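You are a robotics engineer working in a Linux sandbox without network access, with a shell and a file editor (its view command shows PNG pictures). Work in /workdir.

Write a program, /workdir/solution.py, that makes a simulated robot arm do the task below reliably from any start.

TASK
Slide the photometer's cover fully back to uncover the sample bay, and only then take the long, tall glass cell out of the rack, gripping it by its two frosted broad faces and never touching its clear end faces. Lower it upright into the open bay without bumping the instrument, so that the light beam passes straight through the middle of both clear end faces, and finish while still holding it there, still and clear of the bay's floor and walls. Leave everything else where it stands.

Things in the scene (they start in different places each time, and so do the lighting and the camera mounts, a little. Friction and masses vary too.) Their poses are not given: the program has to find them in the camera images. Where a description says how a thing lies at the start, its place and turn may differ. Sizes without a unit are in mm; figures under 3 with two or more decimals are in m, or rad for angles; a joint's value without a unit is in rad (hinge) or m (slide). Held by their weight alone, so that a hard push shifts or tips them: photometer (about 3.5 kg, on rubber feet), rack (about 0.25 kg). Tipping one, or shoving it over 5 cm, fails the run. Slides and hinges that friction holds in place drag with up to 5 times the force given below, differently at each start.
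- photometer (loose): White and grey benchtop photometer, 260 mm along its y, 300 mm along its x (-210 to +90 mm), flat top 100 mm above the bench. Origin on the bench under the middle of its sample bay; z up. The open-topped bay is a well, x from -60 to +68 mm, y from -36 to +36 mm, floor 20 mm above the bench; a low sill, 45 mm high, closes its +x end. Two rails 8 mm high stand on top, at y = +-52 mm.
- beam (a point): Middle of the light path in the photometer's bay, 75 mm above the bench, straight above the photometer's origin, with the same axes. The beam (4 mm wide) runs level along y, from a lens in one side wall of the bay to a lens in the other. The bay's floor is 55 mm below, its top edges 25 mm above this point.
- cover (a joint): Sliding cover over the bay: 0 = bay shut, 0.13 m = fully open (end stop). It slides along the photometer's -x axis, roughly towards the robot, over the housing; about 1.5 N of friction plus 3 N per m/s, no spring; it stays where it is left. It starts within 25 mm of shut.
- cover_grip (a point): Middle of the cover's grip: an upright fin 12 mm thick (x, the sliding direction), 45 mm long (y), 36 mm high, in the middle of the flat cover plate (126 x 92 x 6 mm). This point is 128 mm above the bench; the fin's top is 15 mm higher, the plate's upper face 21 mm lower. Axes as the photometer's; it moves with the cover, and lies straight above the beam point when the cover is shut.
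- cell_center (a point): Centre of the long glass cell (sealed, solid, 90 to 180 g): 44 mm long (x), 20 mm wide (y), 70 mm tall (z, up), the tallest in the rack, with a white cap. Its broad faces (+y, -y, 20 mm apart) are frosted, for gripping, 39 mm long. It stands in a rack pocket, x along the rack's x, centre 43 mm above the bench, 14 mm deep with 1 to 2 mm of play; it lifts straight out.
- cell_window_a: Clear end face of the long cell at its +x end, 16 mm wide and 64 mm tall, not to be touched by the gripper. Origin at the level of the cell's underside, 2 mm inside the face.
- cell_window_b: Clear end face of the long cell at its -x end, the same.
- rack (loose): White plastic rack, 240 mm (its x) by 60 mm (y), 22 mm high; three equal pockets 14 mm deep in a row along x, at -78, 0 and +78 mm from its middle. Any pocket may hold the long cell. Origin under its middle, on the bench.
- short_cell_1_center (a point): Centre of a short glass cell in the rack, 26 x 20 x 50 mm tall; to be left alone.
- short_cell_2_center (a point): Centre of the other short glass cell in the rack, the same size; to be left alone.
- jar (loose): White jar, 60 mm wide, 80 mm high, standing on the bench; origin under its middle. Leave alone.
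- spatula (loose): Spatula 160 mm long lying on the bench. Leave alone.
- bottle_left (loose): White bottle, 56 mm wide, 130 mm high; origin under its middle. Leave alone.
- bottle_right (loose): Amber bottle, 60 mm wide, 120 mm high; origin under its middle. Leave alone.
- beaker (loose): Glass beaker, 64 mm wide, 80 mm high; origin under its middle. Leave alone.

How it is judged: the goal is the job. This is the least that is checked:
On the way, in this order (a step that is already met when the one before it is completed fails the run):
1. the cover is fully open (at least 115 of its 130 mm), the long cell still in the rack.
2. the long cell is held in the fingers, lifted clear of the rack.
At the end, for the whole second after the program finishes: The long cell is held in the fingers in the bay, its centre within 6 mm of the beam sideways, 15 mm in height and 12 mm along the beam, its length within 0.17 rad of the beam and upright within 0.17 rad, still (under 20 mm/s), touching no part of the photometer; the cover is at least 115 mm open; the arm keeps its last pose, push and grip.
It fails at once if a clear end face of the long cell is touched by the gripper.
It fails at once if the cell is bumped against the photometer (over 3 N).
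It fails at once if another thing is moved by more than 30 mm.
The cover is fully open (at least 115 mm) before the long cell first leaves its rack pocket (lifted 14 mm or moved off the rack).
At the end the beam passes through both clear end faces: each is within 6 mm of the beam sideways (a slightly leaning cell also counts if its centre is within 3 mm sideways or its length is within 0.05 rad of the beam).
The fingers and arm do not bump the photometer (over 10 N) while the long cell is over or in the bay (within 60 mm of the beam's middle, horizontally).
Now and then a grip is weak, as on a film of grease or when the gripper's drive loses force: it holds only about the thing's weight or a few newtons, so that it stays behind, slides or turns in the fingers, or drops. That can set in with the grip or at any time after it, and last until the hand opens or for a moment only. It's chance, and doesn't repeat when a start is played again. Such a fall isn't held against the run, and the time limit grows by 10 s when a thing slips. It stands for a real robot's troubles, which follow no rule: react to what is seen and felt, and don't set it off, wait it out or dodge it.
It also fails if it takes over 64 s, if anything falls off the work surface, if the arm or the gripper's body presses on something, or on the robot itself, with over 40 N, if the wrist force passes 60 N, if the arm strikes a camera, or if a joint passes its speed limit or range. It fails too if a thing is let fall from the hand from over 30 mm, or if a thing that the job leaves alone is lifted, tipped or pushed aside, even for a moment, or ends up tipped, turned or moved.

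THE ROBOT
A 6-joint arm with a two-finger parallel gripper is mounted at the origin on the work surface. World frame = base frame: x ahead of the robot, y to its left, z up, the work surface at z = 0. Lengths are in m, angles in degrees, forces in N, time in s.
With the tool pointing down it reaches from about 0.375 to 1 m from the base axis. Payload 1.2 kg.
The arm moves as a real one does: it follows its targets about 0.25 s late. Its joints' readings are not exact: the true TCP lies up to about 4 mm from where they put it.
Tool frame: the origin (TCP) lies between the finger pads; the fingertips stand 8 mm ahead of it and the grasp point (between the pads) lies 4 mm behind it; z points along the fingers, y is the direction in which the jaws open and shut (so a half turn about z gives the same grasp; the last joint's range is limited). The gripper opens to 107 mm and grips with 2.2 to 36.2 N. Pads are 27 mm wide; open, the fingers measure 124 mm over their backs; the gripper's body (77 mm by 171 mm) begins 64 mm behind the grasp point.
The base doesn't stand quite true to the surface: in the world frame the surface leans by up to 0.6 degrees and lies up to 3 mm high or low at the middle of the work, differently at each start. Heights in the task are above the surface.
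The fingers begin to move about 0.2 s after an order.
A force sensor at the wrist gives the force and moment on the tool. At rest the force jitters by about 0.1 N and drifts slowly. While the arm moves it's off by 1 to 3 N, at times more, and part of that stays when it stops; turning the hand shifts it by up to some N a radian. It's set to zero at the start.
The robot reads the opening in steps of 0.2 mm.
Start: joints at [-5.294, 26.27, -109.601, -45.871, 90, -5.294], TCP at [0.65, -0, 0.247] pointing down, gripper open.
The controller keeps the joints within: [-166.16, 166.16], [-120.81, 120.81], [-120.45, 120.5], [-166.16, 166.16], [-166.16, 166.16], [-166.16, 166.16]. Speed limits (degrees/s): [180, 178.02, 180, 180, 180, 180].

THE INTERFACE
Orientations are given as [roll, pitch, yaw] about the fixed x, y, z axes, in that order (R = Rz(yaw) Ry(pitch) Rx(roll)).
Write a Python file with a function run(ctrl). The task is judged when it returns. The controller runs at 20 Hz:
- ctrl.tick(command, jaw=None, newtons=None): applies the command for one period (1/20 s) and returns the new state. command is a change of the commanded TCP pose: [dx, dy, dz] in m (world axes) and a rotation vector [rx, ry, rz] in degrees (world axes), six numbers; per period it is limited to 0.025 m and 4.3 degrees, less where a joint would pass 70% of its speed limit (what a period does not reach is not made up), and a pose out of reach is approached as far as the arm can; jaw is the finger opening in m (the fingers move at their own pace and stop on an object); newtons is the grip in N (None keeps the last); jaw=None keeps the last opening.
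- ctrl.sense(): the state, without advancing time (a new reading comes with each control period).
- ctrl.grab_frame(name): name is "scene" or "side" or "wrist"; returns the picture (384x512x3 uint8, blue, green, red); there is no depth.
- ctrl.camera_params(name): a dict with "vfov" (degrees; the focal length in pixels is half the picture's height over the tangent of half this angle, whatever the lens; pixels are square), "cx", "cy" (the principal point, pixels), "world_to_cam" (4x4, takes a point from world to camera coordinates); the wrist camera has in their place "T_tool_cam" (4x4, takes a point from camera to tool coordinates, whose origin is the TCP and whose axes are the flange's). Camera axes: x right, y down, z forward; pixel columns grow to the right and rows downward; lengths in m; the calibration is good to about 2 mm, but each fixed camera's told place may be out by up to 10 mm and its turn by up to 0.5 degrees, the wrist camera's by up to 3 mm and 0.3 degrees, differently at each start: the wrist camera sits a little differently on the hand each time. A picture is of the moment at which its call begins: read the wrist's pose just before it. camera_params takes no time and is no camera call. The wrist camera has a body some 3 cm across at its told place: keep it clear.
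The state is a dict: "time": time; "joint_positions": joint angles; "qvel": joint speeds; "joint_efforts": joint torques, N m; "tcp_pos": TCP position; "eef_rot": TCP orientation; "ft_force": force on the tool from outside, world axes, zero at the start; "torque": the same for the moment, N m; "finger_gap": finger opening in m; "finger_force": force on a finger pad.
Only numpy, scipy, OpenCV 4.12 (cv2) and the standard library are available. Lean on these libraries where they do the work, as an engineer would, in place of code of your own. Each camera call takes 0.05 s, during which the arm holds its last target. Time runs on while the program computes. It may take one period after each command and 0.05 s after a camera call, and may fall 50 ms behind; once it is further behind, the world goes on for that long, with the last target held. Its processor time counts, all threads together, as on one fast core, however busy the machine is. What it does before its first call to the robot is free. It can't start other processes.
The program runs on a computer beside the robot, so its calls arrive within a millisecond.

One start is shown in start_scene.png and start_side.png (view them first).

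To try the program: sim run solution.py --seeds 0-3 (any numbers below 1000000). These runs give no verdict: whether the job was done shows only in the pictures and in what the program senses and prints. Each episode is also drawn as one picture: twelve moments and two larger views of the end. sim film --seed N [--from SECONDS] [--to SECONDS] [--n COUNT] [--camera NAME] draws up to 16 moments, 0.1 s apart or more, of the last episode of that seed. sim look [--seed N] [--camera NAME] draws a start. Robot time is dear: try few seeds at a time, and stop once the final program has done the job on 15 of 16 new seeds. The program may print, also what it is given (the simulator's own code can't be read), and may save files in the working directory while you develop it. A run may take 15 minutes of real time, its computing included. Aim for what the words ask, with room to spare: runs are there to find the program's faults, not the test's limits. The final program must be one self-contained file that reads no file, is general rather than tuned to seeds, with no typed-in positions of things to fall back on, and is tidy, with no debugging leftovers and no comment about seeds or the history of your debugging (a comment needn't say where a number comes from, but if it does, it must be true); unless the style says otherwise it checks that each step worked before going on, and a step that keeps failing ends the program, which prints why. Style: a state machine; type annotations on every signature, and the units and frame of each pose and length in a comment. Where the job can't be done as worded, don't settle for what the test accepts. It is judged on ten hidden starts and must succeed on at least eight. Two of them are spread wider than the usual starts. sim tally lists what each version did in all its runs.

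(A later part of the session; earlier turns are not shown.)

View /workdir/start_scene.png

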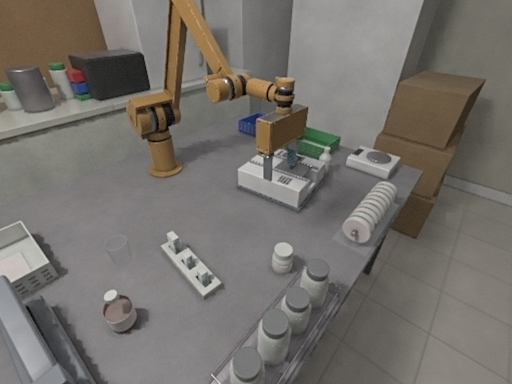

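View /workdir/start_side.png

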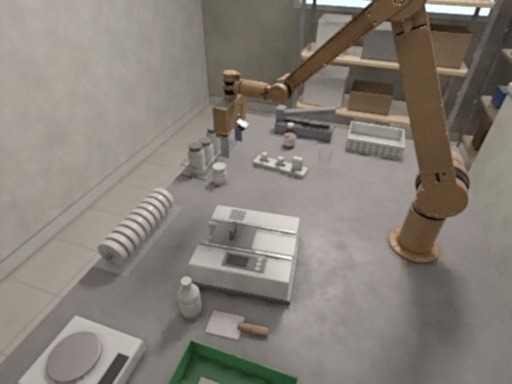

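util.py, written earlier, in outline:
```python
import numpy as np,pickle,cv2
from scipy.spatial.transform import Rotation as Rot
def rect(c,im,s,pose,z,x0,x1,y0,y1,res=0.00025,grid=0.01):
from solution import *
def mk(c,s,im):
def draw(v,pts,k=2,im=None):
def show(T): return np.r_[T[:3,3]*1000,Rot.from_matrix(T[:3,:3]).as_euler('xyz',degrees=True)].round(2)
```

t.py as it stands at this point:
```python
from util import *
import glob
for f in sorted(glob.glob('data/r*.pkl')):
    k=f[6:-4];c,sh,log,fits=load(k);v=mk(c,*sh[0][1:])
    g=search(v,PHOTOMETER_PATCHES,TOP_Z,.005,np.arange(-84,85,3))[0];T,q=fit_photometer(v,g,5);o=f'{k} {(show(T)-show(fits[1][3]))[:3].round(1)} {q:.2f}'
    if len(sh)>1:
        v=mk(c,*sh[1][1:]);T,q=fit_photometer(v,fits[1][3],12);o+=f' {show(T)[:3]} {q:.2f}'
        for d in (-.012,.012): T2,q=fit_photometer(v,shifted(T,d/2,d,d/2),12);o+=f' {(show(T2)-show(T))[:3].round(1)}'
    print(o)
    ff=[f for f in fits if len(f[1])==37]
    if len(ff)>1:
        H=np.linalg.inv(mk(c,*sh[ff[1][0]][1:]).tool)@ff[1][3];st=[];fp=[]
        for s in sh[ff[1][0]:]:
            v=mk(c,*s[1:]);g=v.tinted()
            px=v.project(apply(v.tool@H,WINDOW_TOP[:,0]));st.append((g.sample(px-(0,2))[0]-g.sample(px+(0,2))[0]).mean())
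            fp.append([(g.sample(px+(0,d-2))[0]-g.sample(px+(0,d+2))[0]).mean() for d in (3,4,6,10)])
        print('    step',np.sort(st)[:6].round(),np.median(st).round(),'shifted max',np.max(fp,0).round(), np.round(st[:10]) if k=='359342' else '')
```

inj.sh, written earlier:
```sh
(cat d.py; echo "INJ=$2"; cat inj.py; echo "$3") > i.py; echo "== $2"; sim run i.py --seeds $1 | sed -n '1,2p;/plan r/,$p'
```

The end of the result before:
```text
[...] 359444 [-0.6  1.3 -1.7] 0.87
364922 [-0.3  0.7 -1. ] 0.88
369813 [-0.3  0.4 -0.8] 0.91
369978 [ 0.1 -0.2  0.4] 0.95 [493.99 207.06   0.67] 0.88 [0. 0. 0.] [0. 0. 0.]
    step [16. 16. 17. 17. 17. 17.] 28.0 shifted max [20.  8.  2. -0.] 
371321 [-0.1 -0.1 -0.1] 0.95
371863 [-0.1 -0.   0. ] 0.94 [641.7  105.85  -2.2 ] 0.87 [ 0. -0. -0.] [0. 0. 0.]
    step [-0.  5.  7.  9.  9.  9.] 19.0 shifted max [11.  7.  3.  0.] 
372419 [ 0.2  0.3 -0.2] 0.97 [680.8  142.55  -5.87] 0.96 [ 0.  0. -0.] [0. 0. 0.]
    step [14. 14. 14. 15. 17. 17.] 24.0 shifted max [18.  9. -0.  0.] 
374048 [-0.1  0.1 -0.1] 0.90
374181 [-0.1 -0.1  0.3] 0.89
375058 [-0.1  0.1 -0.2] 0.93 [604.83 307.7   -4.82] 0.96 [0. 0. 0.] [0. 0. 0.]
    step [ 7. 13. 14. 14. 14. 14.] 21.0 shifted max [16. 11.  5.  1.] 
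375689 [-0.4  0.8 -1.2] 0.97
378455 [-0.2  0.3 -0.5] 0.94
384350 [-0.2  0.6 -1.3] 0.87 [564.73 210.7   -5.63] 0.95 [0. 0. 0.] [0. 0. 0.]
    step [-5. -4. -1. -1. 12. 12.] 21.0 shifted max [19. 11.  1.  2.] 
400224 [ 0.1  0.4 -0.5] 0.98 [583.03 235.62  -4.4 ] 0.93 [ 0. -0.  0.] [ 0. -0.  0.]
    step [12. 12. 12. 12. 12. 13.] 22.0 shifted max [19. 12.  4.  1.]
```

```bash
cd /workdir; sh inj.sh 12 "('CONFIRM',0.0,4)"; sh inj.sh 13 "('LOWER',1.6,2)"; sh inj.sh 105 "('X',0,0)" "ENTRIES=ENTRIES[:1]"; sh inj.sh 109 "('X',0,0)"
```

```text
== ('CONFIRM',0.0,4)
seed 12: ran (34.79 s, 0.54 s of it while the program computed)
  peaks (forces smoothed over 0.04 s; joint_speed as a share of its limit): {'wrist_N': 23.17, 'joint_speed': 0.28}
            plan r 0.565 0.562 lean 0.0 -1 -1 -90 (0.0, 0.0, 0.195)
     18.3 s  GRASP
            fit 37 [ 501.8 -254.4   44.4 -174.7] d [ 1.9 -0.8 -0. ] 0.97
            fit 37 [ 501.6 -254.7   44.4 -174.7] d [ 0.2  0.3 -0. ] 0.95
     21.8 s  LIFT
     24.8 s  CARRY
            fit 348 [542.7 150.4  -2.  -10.3] d [ 0.5  1.2 -0.6] 0.73
     27.9 s  LOWER
     30.8 s  CONFIRM
       INJECT 30.8083
            fit 348 [541.6 150.7  -0.5 -10.5] d [-1.1  0.1  1.5] 0.88
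     31.2 s  SLIPPED
     31.4 s  the cell has slid -4 mm and turned 2 deg
     31.9 s  CONFIRM
            fit 348 [541.6 150.8  -0.5 -10.5] d [0. 0. 0.] 0.88
     32.0 s  cell off the beam's middle by [0.7 2.1 3.4] mm (sideways, along, up) and 1.5 deg
     32.5 s  CONFIRM
            fit 348 [541.6 150.8  -0.6 -10.5] d [-0.   0.  -0.1] 0.89
     33.1 s  cell off the beam's middle by [0.6 0.3 2.6] mm (sideways, along, up) and 0.1 deg
     33.1 s  done: the cell is held in the beam
    data 359342 est [(26.71, 0, 1.5), (26.81, 0, 1.5), (28.21, -1, 1.5), (31.41, -4, 1.5)]
seed 12 drawn, picture: /workdir/pics/film_38_12.png
1 run
== ('LOWER',1.6,2)
seed 13: ran (61.61 s, 0.51 s of it while the program computed)
  peaks (forces smoothed over 0.04 s; joint_speed as a share of its limit): {'wrist_N': 7.63, 'joint_speed': 0.31}
            plan r 0.659 0.62 lean 0.0 -1 -1 -90 (0.0, 0.0, 0.195)
     19.0 s  GRASP
            fit 37 [ 654.2  -82.4   40.5 -168.4] d [-0.   0.8  0. ] 0.95
            fit 37 [ 654.2  -82.7   40.5 -168.4] d [0.1 0.3 0. ] 0.95
     22.5 s  LIFT
     24.4 s  SLIPPED
     24.6 s  the cell has slid 10 mm and turned 3 deg
     24.6 s  PUT_BACK
     28.2 s  LET_GO
            plan r 0.66 0.62 lean 0.0 -1 -1 -90 (0.0, 0.0, 0.195)
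     30.2 s  GRASP
            fit 37 [ 653.8  -82.5   40.5 -168.4] d [ 0.7 -0.2 -0. ] 0.86
            fit 37 [ 653.9  -82.8   40.5 -168.4] d [-0.   0.3  0. ] 0.95
     32.7 s  LIFT
     34.5 s  SLIPPED
     34.7 s  the cell has slid 10 mm and turned 3 deg
     34.7 s  PUT_BACK
     38.2 s  LET_GO
            plan r 0.66 0.62 lean 0.0 -1 -1 -90 (0.0, 0.0, 0.195)
     40.2 s  GRASP
            fit 37 [ 653.8  -82.8   40.5 -168.4] d [0.8 0.  0. ] 0.95
            fit 37 [ 653.9  -83.    40.5 -168.4] d [-0.1  0.2 -0. ] 0.92
     42.8 s  LIFT
     45.0 s  SLIPPED
     45.7 s  the cell has slid 1 mm and turned 0 deg
     46.2 s  LIFT
     46.4 s  SLIPPED
     47.0 s  the cell has slid 1 mm and turned 0 deg
     47.5 s  LIFT
     48.1 s  SLIPPED
     48.9 s  the cell has slid 0 mm and turned 0 deg
     48.9 s  SET_DOWN
     55.5 s  LET_GO
            plan r 0.62 0.62 lean 0.0 -1 -1 -90 (0.0, 0.0, 0.195)
     57.5 s  GRASP
            fit 37 [ 566.7 -251.6   32.5  156. ] d [-0.2 -0.6 -0. ] 0.89
            fit 37 [ 566.6 -251.7   32.5  156. ] d [ 0.   0.1 -0. ] 0.92
     60.0 s  stopped: step LIFT keeps failing
    data 345604 est [(24.32, 1, 0.0), (24.43, 9, 3.0), (24.62, 10, 3.0), (34.48, 6, 1.5), (34.67, 10, 3.0), (44.52, 1, 0.0), (44.62, 1, 0.0), (44.73, 1, 0.0), (44.83, 1, 0.0), (44.92, 1, 0.0), (45.02, 10, 3.0), (45.73, 1, 0.0), (46.23, 0, 0.0), (46.33, 3, 1.5), (46.42, 5, 0.0), (47.02, 1, 0.0), (48.02, 3, 1.5), (48.12, 5, 1.5), (48.92, 0, 0.0)]
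seed 13 drawn, picture: /workdir/pics/film_39_13.png
1 run
== ('X',0,0)
seed 105: ran (37.24 s, 0.34 s of it while the program computed)
  peaks (forces smoothed over 0.04 s; joint_speed as a share of its limit): {'wrist_N': 7.11, 'joint_speed': 0.33}
            plan r 0.599 0.699 lean -10.0 1 1 90 (0.0, 0.0, 0.195)
     19.2 s  GRASP
            fit 37 [ 540.7 -255.    43.4    7.8] d [-0.3  1.2 -0. ] 0.92
            fit 37 [ 540.3 -254.8   43.4    7.8] d [-0.4  0.2 -0. ] 0.78
     26.1 s  LIFT
     29.1 s  CARRY
            fit 348 [689.2 108.    0.3   1.1] d [-1.2 -0.9  2.1] 0.86
     32.5 s  LOWER
     35.2 s  CONFIRM
            fit 348 [688.  106.8   0.1   1. ] d [-1.2 -1.1 -0.2] 0.92
     35.7 s  cell off the beam's middle by [1.3 1.1 0.7] mm (sideways, along, up) and 0.1 deg
     35.7 s  done: the cell is held in the beam
    data 350357 est []
seed 105 drawn, picture: /workdir/pics/film_40_105.png
1 run
== ('X',0,0)
seed 109: ran (38.16 s, 1.11 s of it while the program computed)
  peaks (forces smoothed over 0.04 s; joint_speed as a share of its limit): {'wrist_N': 8.94, 'joint_speed': 0.26}
            plan r 0.635 0.552 lean 0.0 -1 -1 -90 (0.0, 0.0, 0.195)
     22.8 s  GRASP
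            fit 37 [ 535.  -340.4   45.2  168. ] d [ 0.8 -0.9 -0. ] 1.0
            fit 37 [ 534.8 -340.8   45.2  168. ] d [ 0.2  0.5 -0. ] 0.92
     26.4 s  LIFT
     29.3 s  CARRY
            fit 348 [492.9 249.3  -3.8  -5.2] d [-0.2  0.3 -0.3] 0.75
     33.2 s  LOWER
     36.1 s  CONFIRM
            fit 348 [492.4 249.7  -2.   -5.3] d [-0.6  0.4  1.8] 0.8
     36.6 s  cell off the beam's middle by [ 0.6 -0.4 -1.5] mm (sideways, along, up) and 0.2 deg
     36.6 s  done: the cell is held in the beam
    data 359444 est []
seed 109 drawn, picture: /workdir/pics/film_41_109.png
1 run
```

```bash
cd /workdir; cat > t.py <<'E'
from util import *
o=[];o2=[]
for k,ts in((359342,(30.7,31.2,31.41,32.0,33.1)),(345604,(22.45,24.2,24.43,24.62,45.02,45.73,46.42,48.12))):
  c,sh,log,fits=load(k)
  f=[f for f in fits if len(f[1])==37][1];v=mk(c,*sh[f[0]][1:]);H=np.linalg.inv(v.tool)@f[3]
  if k==359342:
    for s in log:
      if 30.7<s['time']<33.2: print(round(s['time'],2),(s['tcp_pos']*1000).round(1),s['finger_gap'],round(s['finger_force'],1),s['ft_force'])
  for t in ts:
    i=int(np.argmin([abs(s[1]['time']-t) for s in sh]));v=mk(c,*sh[i][1:]);v.clear[:]=1
    g=lambda im:draw(v,apply(v.tool@H,np.r_[WINDOW_EDGES[::3,0],[(-CAP_X,0,.035),(.022,0,-.035)]]),3,im)[480:1000,665:825]
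    o.append(g(sh[i][2]));o2.append(g(cv2.cvtColor(np.clip(v.blue*2+128,0,255).astype('u1'),cv2.COLOR_GRAY2BGR)))
cv2.imwrite('m.png',np.vstack([np.hstack(o),np.hstack(o2)]))
c,sh,log,fits=load(359444)
for f in fits[:16]:print(f[0],round(sh[f[0]][1]['time'],1),len(f[1]),show(f[3]),round(f[4],2))
im=[s[2] for s in sh[:8]]
cv2.imwrite('m2.png',np.vstack([np.hstack(im[i:i+4]) for i in range(0,8,4)]))
E
python3 t.py
```

View /workdir/m.png

View /workdir/m2.png

```text
30.71 [541.9 150.3  95.1] 0.020000999999999998 18.1 [ 0.1769  1.0817 -1.0597]
30.81 [541.9 150.3  90.8] 0.020000999999999998 18.1 [ 0.0727  1.2885 -1.4876]
30.91 [541.8 150.3  87.9] 0.020000999999999998 18.1 [ 0.1616  0.3947 -1.1626]
30.96 [541.9 150.3  87.1] 0.020000999999999998 18.1 [-0.0805  0.2173 -1.0319]
31.01 [541.9 150.3  86.4] 0.020000999999999998 18.1 [ 0.104   0.7048 -1.2468]
31.06 [541.9 150.3  86. ] 0.020000999999999998 18.1 [-0.0623  0.2966 -0.6387]
31.11 [541.9 150.3  85.8] 0.020000999999999998 22.0 [ 0.1577  0.5519 -0.8426]
31.16 [542.  150.3  85.6] 0.020000999999999998 9.5 [ 0.2728  0.7098 -0.91  ]
31.21 [541.9 150.3  85.5] 0.020000999999999998 0.0 [0.1717 0.6077 0.2231]
31.31 [542.  150.5  85.3] 0.019823999999999998 22.0 [ 0.3463  0.5673 -0.7358]
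31.36 [542.  150.4  85.2] 0.019823999999999998 36.0 [ 0.3244  0.4903 -0.3468]
31.41 [542.  150.4  85.3] 0.019823999999999998 36.0 [ 0.2136  0.5384 -0.3607]
31.51 [541.9 150.4  85.3] 0.019823999999999998 36.0 [ 0.2377  0.4819 -0.7398]
31.56 [541.8 150.4  85.3] 0.019823999999999998 36.0 [ 0.0296  0.491  -0.8243]
31.61 [541.8 150.4  85.4] 0.019823999999999998 36.0 [ 0.0365  0.4131 -0.6481]
31.66 [541.7 150.4  85.4] 0.019823999999999998 36.0 [ 0.2097  0.4912 -0.7788]
31.71 [541.7 150.4  85.4] 0.019823999999999998 36.0 [ 0.2716  0.4222 -0.9774]
31.76 [541.7 150.4  85.4] 0.019823999999999998 36.0 [ 0.1459  0.5301 -0.9378]
31.81 [541.7 150.4  85.4] 0.019823999999999998 36.0 [ 0.1672  0.3956 -0.8132]
31.86 [541.9 150.4  85.3] 0.019823999999999998 36.0 [ 0.2063  0.4412 -0.7724]
31.91 [541.9 150.4  85.2] 0.019823999999999998 36.0 [-0.01    0.1441  1.7747]
31.96 [541.9 150.3  85. ] 0.019823999999999998 36.0 [ 0.176 -0.312  4.596]
32.11 [541.8 150.2  84.9] 0.019823999999999998 36.0 [ 0.3898 -1.016   8.9483]
32.21 [541.8 150.2  84.8] 0.019823999999999998 36.0 [ 0.4806 -0.8204 10.3891]
32.31 [541.8 150.   84.8] 0.019823999999999998 36.0 [ 0.2338 -0.1757 12.8   ]
32.41 [541.8 150.   84.7] 0.019823999999999998 36.0 [ 0.8633  0.7804 16.3288]
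32.51 [541.8 150.   84.6] 0.019823999999999998 36.0 [ 1.4024  1.6057 20.3577]
32.61 [541.7 149.5  84.4] 0.019823999999999998 36.0 [ 1.2274  0.7544 21.1513]
32.66 [541.6 149.3  84.3] 0.019823999999999998 36.0 [ 1.0729  0.3819 22.7807]
32.71 [541.5 149.1  84.2] 0.019823999999999998 36.0 [ 1.0008  0.4844 22.6208]
32.76 [541.5 148.9  84.1] 0.019823999999999998 36.0 [ 0.969   0.1874 22.9391]
32.81 [541.5 148.9  84.1] 0.019823999999999998 36.0 [ 0.9681 -0.0432 22.9137]
32.86 [541.5 148.8  84.1] 0.019823999999999998 36.0 [ 1.0841  0.1937 23.2884]
32.91 [541.5 148.8  84.1] 0.019823999999999998 36.0 [ 0.7251  0.1819 22.3828]
32.96 [541.4 148.7  84. ] 0.019823999999999998 36.0 [ 0.9889  0.1705 23.325 ]
33.01 [541.4 148.7  84. ] 0.019823999999999998 36.0 [ 0.9276  0.2042 23.1321]
0 2.2 80 [531.83 -23.5  549.87 180.    -0.02   0.  ] 0.96
0 2.2 264 [494.09 245.55  -3.12  -0.17  -0.24  -5.16] 0.94
0 2.2 348 [493.01 247.08  -5.59  -0.39  -0.25  -5.28] 0.96
0 2.2 150 [ 691.55 -375.26    4.63   -0.23    0.01  -12.25] 0.65
0 2.2 150 [556.85 292.29   0.     0.     0.    87.  ] 0.0
0 2.2 150 [ 196.27 -516.64   -0.25    0.02   -0.      0.36] 0.45
0 2.2 150 [483.53 389.85   0.     0.     0.   -12.  ] 0.0
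1 4.1 80 [ 460.71  -79.73  579.94 -180.     -0.02    0.03] 0.94
1 4.1 264 [494.07 244.74  -1.31  -0.22  -0.14  -5.06] 0.99
1 4.1 348 [493.32 246.41  -3.66  -0.44  -0.27  -5.19] 0.98
1 4.1 150 [ 614.83 -358.47    4.76   -0.29    0.04  -12.04] 0.99
1 4.1 150 [ 182.32 -631.35    5.43    0.      0.33   -0.02] 0.6
1 4.1 150 [556.14 309.04   0.     0.     0.    87.  ] 0.0
1 4.1 150 [ 203.69 -517.93   -0.13    0.03    0.02    0.06] 0.55
2 10.6 264 [492.6  248.55  -4.09  -0.24  -0.04  -5.47] 0.93
2 10.6 348 [492.84 248.84  -4.28  -0.18   0.04  -5.29] 0.96
```

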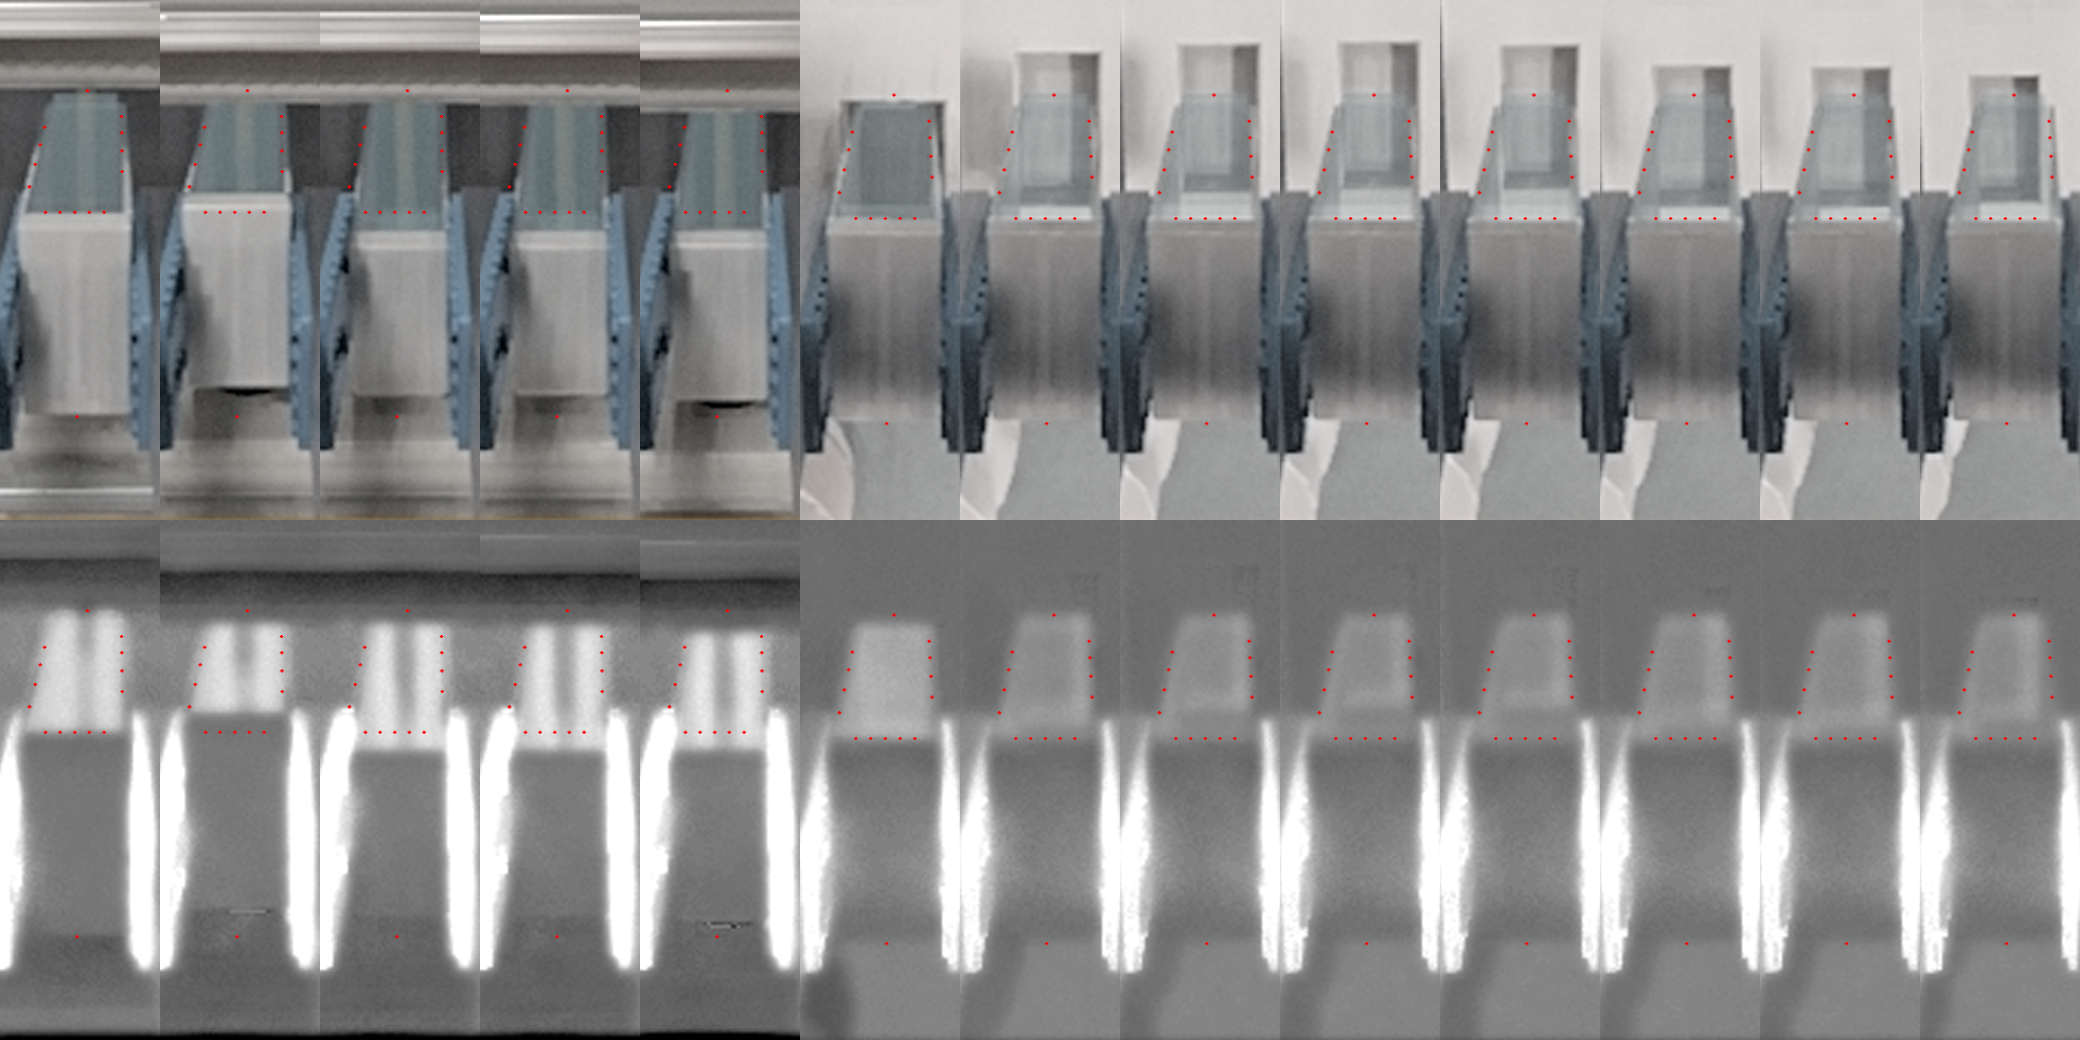

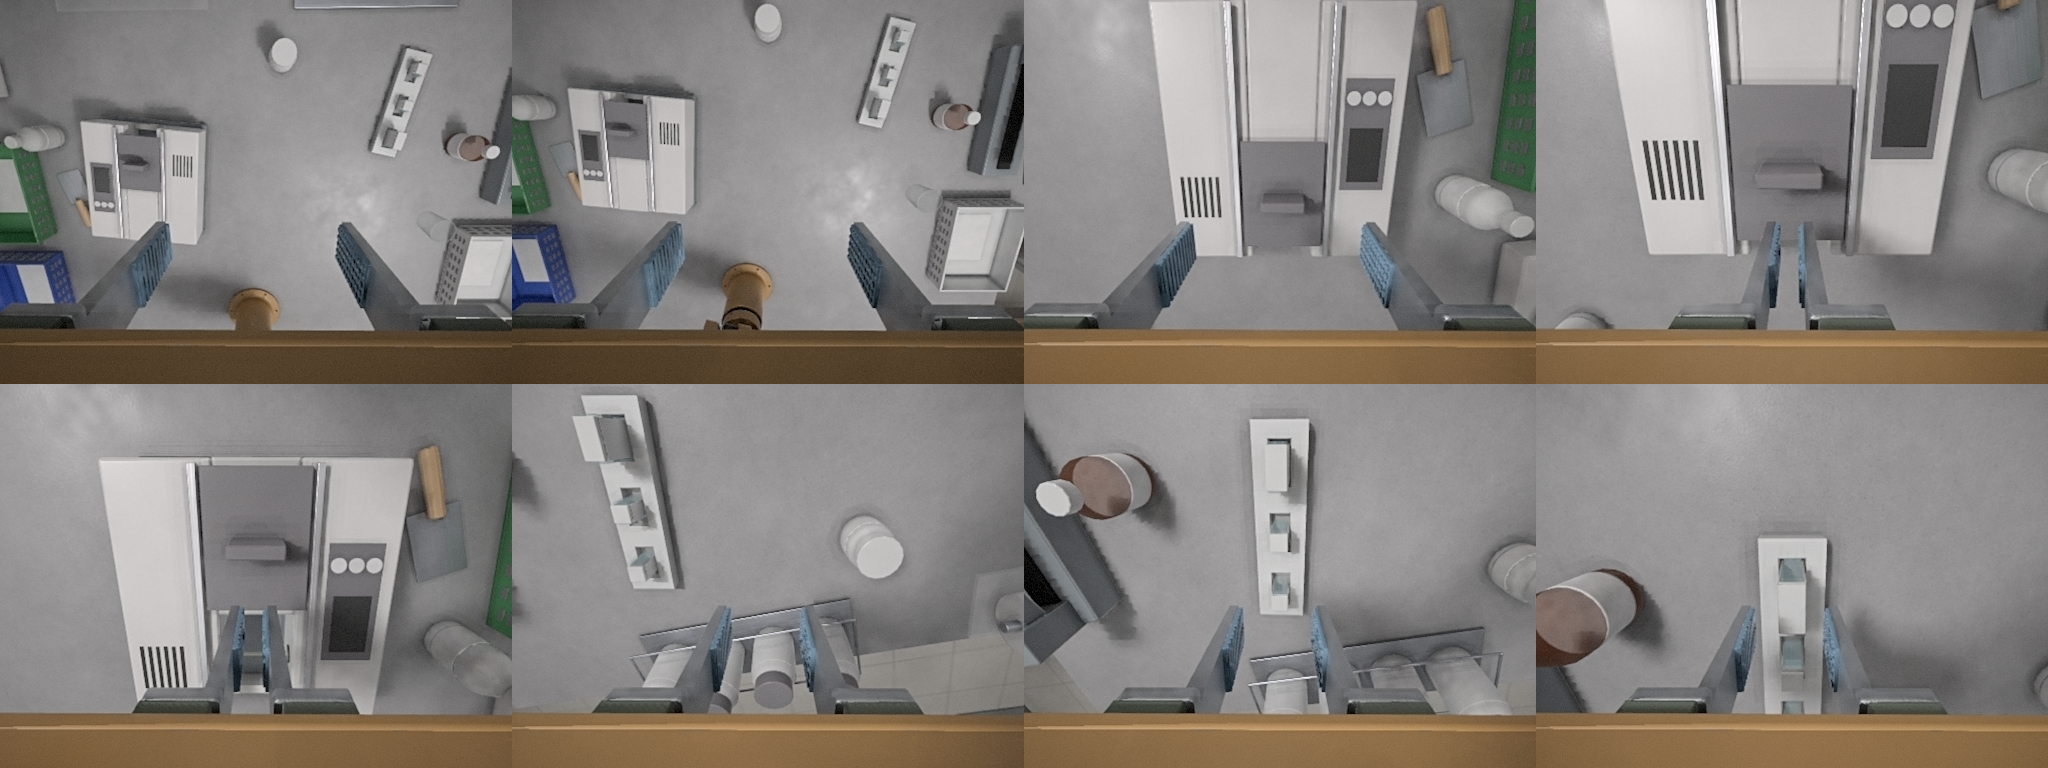

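```bash
cd /workdir; cat > t.py <<'E'
from util import *
import glob,time
def peak(view,cell,d=0):
    rows=np.arange(-3,3.1,.5)+d
    px=view.project(apply(cell,WINDOW_TOP[:,0]))
    prof=view.tinted().sample(px+np.c_[0*rows,rows][:,None])[0].mean(1)
    sl=(prof[:-4]-prof[4:])/2
    pk=sl[1:-1][(sl[1:-1]>=sl[:-2])&(sl[1:-1]>=sl[2:])]
    return pk.max(initial=0)
def est(view,cell):
    slide, drift, turn = np.array(list(product(np.arange(-0.004, 0.035, 0.002),np.arange(-0.014, 0.0141, 0.001),np.arange(-24, 24.1, 4)))).T
    turns = Rotation.from_euler("y", turn[:, None], degrees=True).as_matrix()
    pivot = np.array([0, 0, GRIP_ABOVE_CENTRE])
    shifts = np.c_[drift, np.zeros_like(drift), -slide] + pivot - turns @ pivot
    def step(image, points, across):
        moved = np.einsum("nij,kj->nki", turns, np.array(points)) + shifts[:, None]
        pixels = image.project(apply(cell, moved))
        return (image.sample(pixels + across)[0] - image.sample(pixels - across)[0]).mean(axis=1)
    glass, ys, xs = view.tinted(), (-0.005, 0, 0.005), (-0.014,-.008,-.002)
    score = (2*np.tanh(step(glass, [(CAP_X, y, CAP_FOOT_Z) for y in ys], (0, -1.2)) / 12)
             + .5*np.tanh(step(glass, [(0.022, y, -0.035) for y in ys], (0, 1.2)) / 12)
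             + np.tanh(np.abs(step(view, [(-CAP_X, y, 0.035) for y in ys], (0, 0.8))) / 20)
             + np.tanh(step(glass, [(x, 0.0100, .035) for x in xs], (-1, 0)) / 80)
             + np.tanh(step(glass, [(x, -0.0100, .035) for x in xs], (1, 0)) / 80)
             - 0.02 * np.abs(turn) - 25 * np.abs(drift) - 5 * np.abs(slide))
    b=score.argmax();return int(round(slide[b]*1000)),int(round(drift[b]*1000)),int(turn[b])
for f in sorted(glob.glob('data/r*.pkl')):
    k=f[6:-4];c,sh,log,fits=load(k)
    ff=[f for f in fits if len(f[1])==37]
    if len(ff)<2: continue
    st=[];fp=[];es=[]
    for i in range(ff[1][0],len(sh)):
        g=[f for f in ff if f[0]<=i][-1]
        if sh[g[0]][1]['finger_gap']>.025 or sh[i][1]['finger_gap']>.025: continue
        H=np.linalg.inv(mk(c,*sh[g[0]][1:]).tool)@g[3]
        v=mk(c,*sh[i][1:]);st.append(peak(v,v.tool@H));fp.append([peak(v,v.tool@H,d) for d in (3,4,6,9,13,18,-4,-8)])
        if st[-1]<3.5 or i%12==0: es.append((round(sh[i][1]['time'],1),int(st[-1]*10)/10,est(v,v.tool@H)))
    print(k,'peak',np.sort(st)[:6].round(1),np.median(st).round(1),'false p95',np.percentile(fp,95,axis=0).round(1));print('    ',*es)
E
python3 t.py
```

```text
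345604 peak [2.3 2.3 2.4 2.5 2.6 2.6] 5.1 false p95 [2.9 1.1 0.9 0.  0.  0.  1.9 1.6]
     (23.0, 7.9, (2, -1, 0)) (24.2, 2.9, (0, 0, 0)) (24.3, 2.9, (0, -1, 0)) (24.4, 2.9, (6, 1, 4)) (24.6, 2.6, (-2, 0, 0)) (33.4, 7.6, (2, -1, 0)) (34.4, 3.1, (0, 0, 0)) (34.5, 2.9, (-2, 0, 0)) (34.7, 2.9, (-2, 0, 0)) (43.8, 5.5, (2, -1, 0)) (44.5, 2.6, (2, -1, 0)) (44.6, 2.3, (2, -1, 0)) (44.7, 2.5, (2, -1, 0)) (44.8, 2.5, (2, -1, 0)) (44.9, 2.2, (2, -1, 0)) (45.0, 2.5, (-2, 0, 0)) (45.7, 2.6, (-4, 1, 0)) (46.2, 2.7, (2, -1, 0)) (46.3, 2.8, (2, -1, 0)) (46.4, 2.6, (2, -1, 0)) (47.0, 3.3, (2, -1, 0)) (47.9, 3.2, (2, -1, 0)) (48.0, 2.7, (2, -1, 0)) (48.1, 2.2, (2, -1, 0))
350357 peak [6.3 6.4 6.4 6.6 6.7 6.8] 10.2 false p95 [0.  0.  0.1 0.4 0.1 0.2 3.  2.3]
     (26.6, 12.7, (2, -2, 0)) (27.9, 8.3, (0, 0, 0)) (29.1, 10.5, (0, 0, 0)) (30.2, 8.8, (0, 0, 0)) (31.4, 10.4, (0, 0, 0)) (33.0, 6.6, (0, 0, 0)) (34.2, 10.4, (-2, 1, 0)) (35.7, 10.5, (-4, 0, 4))
359342 peak [0. 0. 0. 0. 0. 0.] 8.1 false p95 [ 0.   0.3 10.1  0.   0.2  0.2  2.4  3. ]
     (22.3, 10.6, (4, -3, 0)) (23.5, 8.9, (0, 0, 0)) (24.7, 8.9, (2, -1, 0)) (25.9, 8.2, (0, 0, 0)) (26.7, 2.6, (0, 0, 0)) (26.8, 2.0, (2, -1, 0)) (27.1, 10.4, (0, 0, 0)) (27.9, 2.7, (-2, 1, 0)) (28.0, 2.9, (-2, 1, 0)) (28.1, 2.8, (-2, 1, 0)) (28.2, 2.7, (-2, 1, 0)) (28.3, 2.8, (-2, 1, 0)) (28.4, 2.9, (0, 0, 0)) (28.5, 3.3, (2, -1, 0)) (28.7, 4.6, (2, -1, 0)) (29.9, 4.5, (0, 0, 0)) (31.2, 0.0, (8, 0, 0)) (31.4, 0.0, (10, -8, 0)) (32.0, 0.7, (10, -8, 0)) (32.0, 0.0, (10, -8, 0)) (32.1, 0.4, (10, -8, 0)) (32.2, 0.0, (10, -8, 0)) (32.3, 0.2, (10, -8, 0)) (32.4, 0.0, (10, -8, 0)) (32.5, 0.1, (10, -8, 0)) (33.0, 0.0, (10, -6, -4)) (33.1, 0.1, (10, -6, -4))
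359444 peak [2.5 2.8 2.9 2.9 3.  3. ] 6.2 false p95 [0.  0.  0.1 0.1 0.1 0.2 2.3 2.3]
     (26.8, 10.5, (2, -1, 0)) (28.0, 5.6, (0, 0, 0)) (28.3, 3.3, (2, -1, 0)) (28.4, 3.2, (0, 0, 0)) (28.5, 3.0, (2, -1, 0)) (28.6, 3.1, (0, 0, 0)) (28.7, 3.0, (2, -1, 0)) (28.8, 3.0, (0, 0, 0)) (28.9, 3.2, (2, -1, 0)) (29.0, 3.1, (0, 0, 0)) (29.1, 3.2, (2, -1, 0)) (29.2, 4.5, (2, -1, 0)) (30.4, 5.8, (2, -1, 0)) (31.6, 6.3, (2, -1, 0)) (32.8, 4.8, (0, 0, 0)) (33.2, 2.5, (2, -1, 0)) (33.3, 2.8, (2, -1, 0)) (33.4, 2.9, (2, -1, 0)) (33.5, 2.8, (2, -1, 0)) (33.6, 2.8, (2, -1, 0)) (33.7, 3.1, (0, 0, 0)) (34.3, 10.7, (0, 0, 0)) (35.5, 6.7, (-4, 2, 0))
369978 peak [4.5 4.5 4.6 4.6 4.6 4.7] 8.0 false p95 [0.  0.  1.1 0.  0.2 0.2 0.  2.1]
     (23.5, 6.0, (2, -1, 0)) (24.7, 4.5, (2, -1, 0)) (25.9, 8.6, (2, -1, 0)) (27.1, 7.6, (4, -2, 0)) (28.3, 8.4, (2, -1, 0)) (29.8, 8.2, (2, -1, 0)) (31.0, 8.3, (2, -1, 0)) (32.4, 10.6, (6, -4, 0))
371863 peak [0.  0.  2.1 2.6 2.6 2.7] 5.4 false p95 [0.  0.  0.2 0.  0.1 0.3 1.6 2.5]
     (21.9, 3.3, (2, -1, 0)) (22.0, 3.1, (2, -1, 0)) (22.1, 3.4, (2, -1, 0)) (22.2, 3.4, (2, -1, 0)) (22.4, 3.3, (2, -1, 0)) (23.1, 2.0, (0, 1, 0)) (23.6, 0.0, (-4, 0, 0)) (30.3, 3.0, (4, -2, 0)) (30.4, 3.0, (4, -2, 0)) (30.5, 3.2, (4, -2, 0)) (30.6, 3.3, (4, -2, 0)) (30.7, 3.4, (4, -2, 0)) (30.8, 3.3, (4, -2, 0)) (31.6, 2.6, (2, 0, 0)) (31.7, 2.9, (4, -2, 0)) (31.8, 2.5, (2, 0, 0)) (31.9, 2.8, (4, -2, 0)) (32.0, 2.8, (4, -2, 0)) (32.1, 2.6, (-2, 1, 0)) (32.2, 3.0, (4, -2, 0)) (32.6, 3.4, (2, -1, 0)) (32.9, 4.8, (2, -1, 0)) (34.1, 8.2, (2, 0, 0)) (35.3, 8.5, (-4, -5, 20)) (36.8, 0.0, (2, 0, 0)) (36.9, 10.9, (2, 0, 0)) (38.1, 8.4, (2, 0, 0))
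372419 peak [4.6 4.6 4.8 4.9 5.  5.1] 7.2 false p95 [0.  0.  0.5 0.  0.2 0.1 1.1 1.4]
     (23.7, 10.3, (2, -1, 0)) (24.9, 5.2, (-2, 1, 0)) (26.1, 10.0, (2, -1, 0)) (27.3, 9.5, (2, -1, 0)) (28.5, 9.5, (4, -3, 0)) (30.2, 6.7, (2, -1, 0)) (31.4, 7.7, (2, -1, 0))
375058 peak [2.5 4.1 4.1 4.2 4.3 4.3] 6.7 false p95 [0.  2.6 2.6 0.3 0.3 0.2 1.2 1.6]
     (24.4, 8.9, (2, -1, 0)) (25.6, 4.5, (2, -1, 0)) (26.8, 6.6, (2, -1, 0)) (28.0, 7.4, (0, 0, 0)) (29.1, 2.5, (2, -1, 0)) (29.7, 5.8, (2, -1, 0)) (31.7, 8.6, (2, -1, 0)) (32.9, 4.9, (2, -1, 0)) (34.3, 7.1, (2, -1, 0))
384350 peak [0.  0.  0.  4.  4.  4.1] 6.5 false p95 [0.  0.  0.  0.3 0.2 0.3 1.5 1.6]
     (23.9, 8.5, (4, -1, 0)) (24.0, 0.0, (10, -2, 0)) (24.1, 0.0, (14, -1, 0)) (24.7, 0.0, (32, -1, 0)) (29.5, 6.9, (2, -1, 0)) (30.7, 4.3, (0, 0, 0)) (31.9, 4.5, (2, -1, 0)) (33.1, 6.1, (0, 0, 0)) (34.3, 9.1, (0, 0, 0)) (35.9, 5.6, (2, -1, 0)) (37.1, 6.2, (2, -1, 0)) (38.6, 8.4, (4, -4, 4))
400224 peak [0.  0.  0.  3.5 3.6 3.6] 6.6 false p95 [0.  0.  1.6 0.4 0.2 0.1 1.8 1.1]
     (22.7, 8.2, (2, -1, 0)) (23.7, 0.0, (2, -1, 0)) (23.8, 0.0, (4, -3, 0)) (23.9, 3.6, (0, -1, 0)) (25.1, 4.6, (2, -1, 0)) (26.3, 6.8, (2, -1, 0)) (27.5, 6.6, (4, -3, 0)) (27.7, 0.0, (4, -3, 0)) (29.0, 5.0, (2, -2, 0)) (30.2, 8.0, (2, -1, 0)) (31.4, 7.9, (2, -1, 0))
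```

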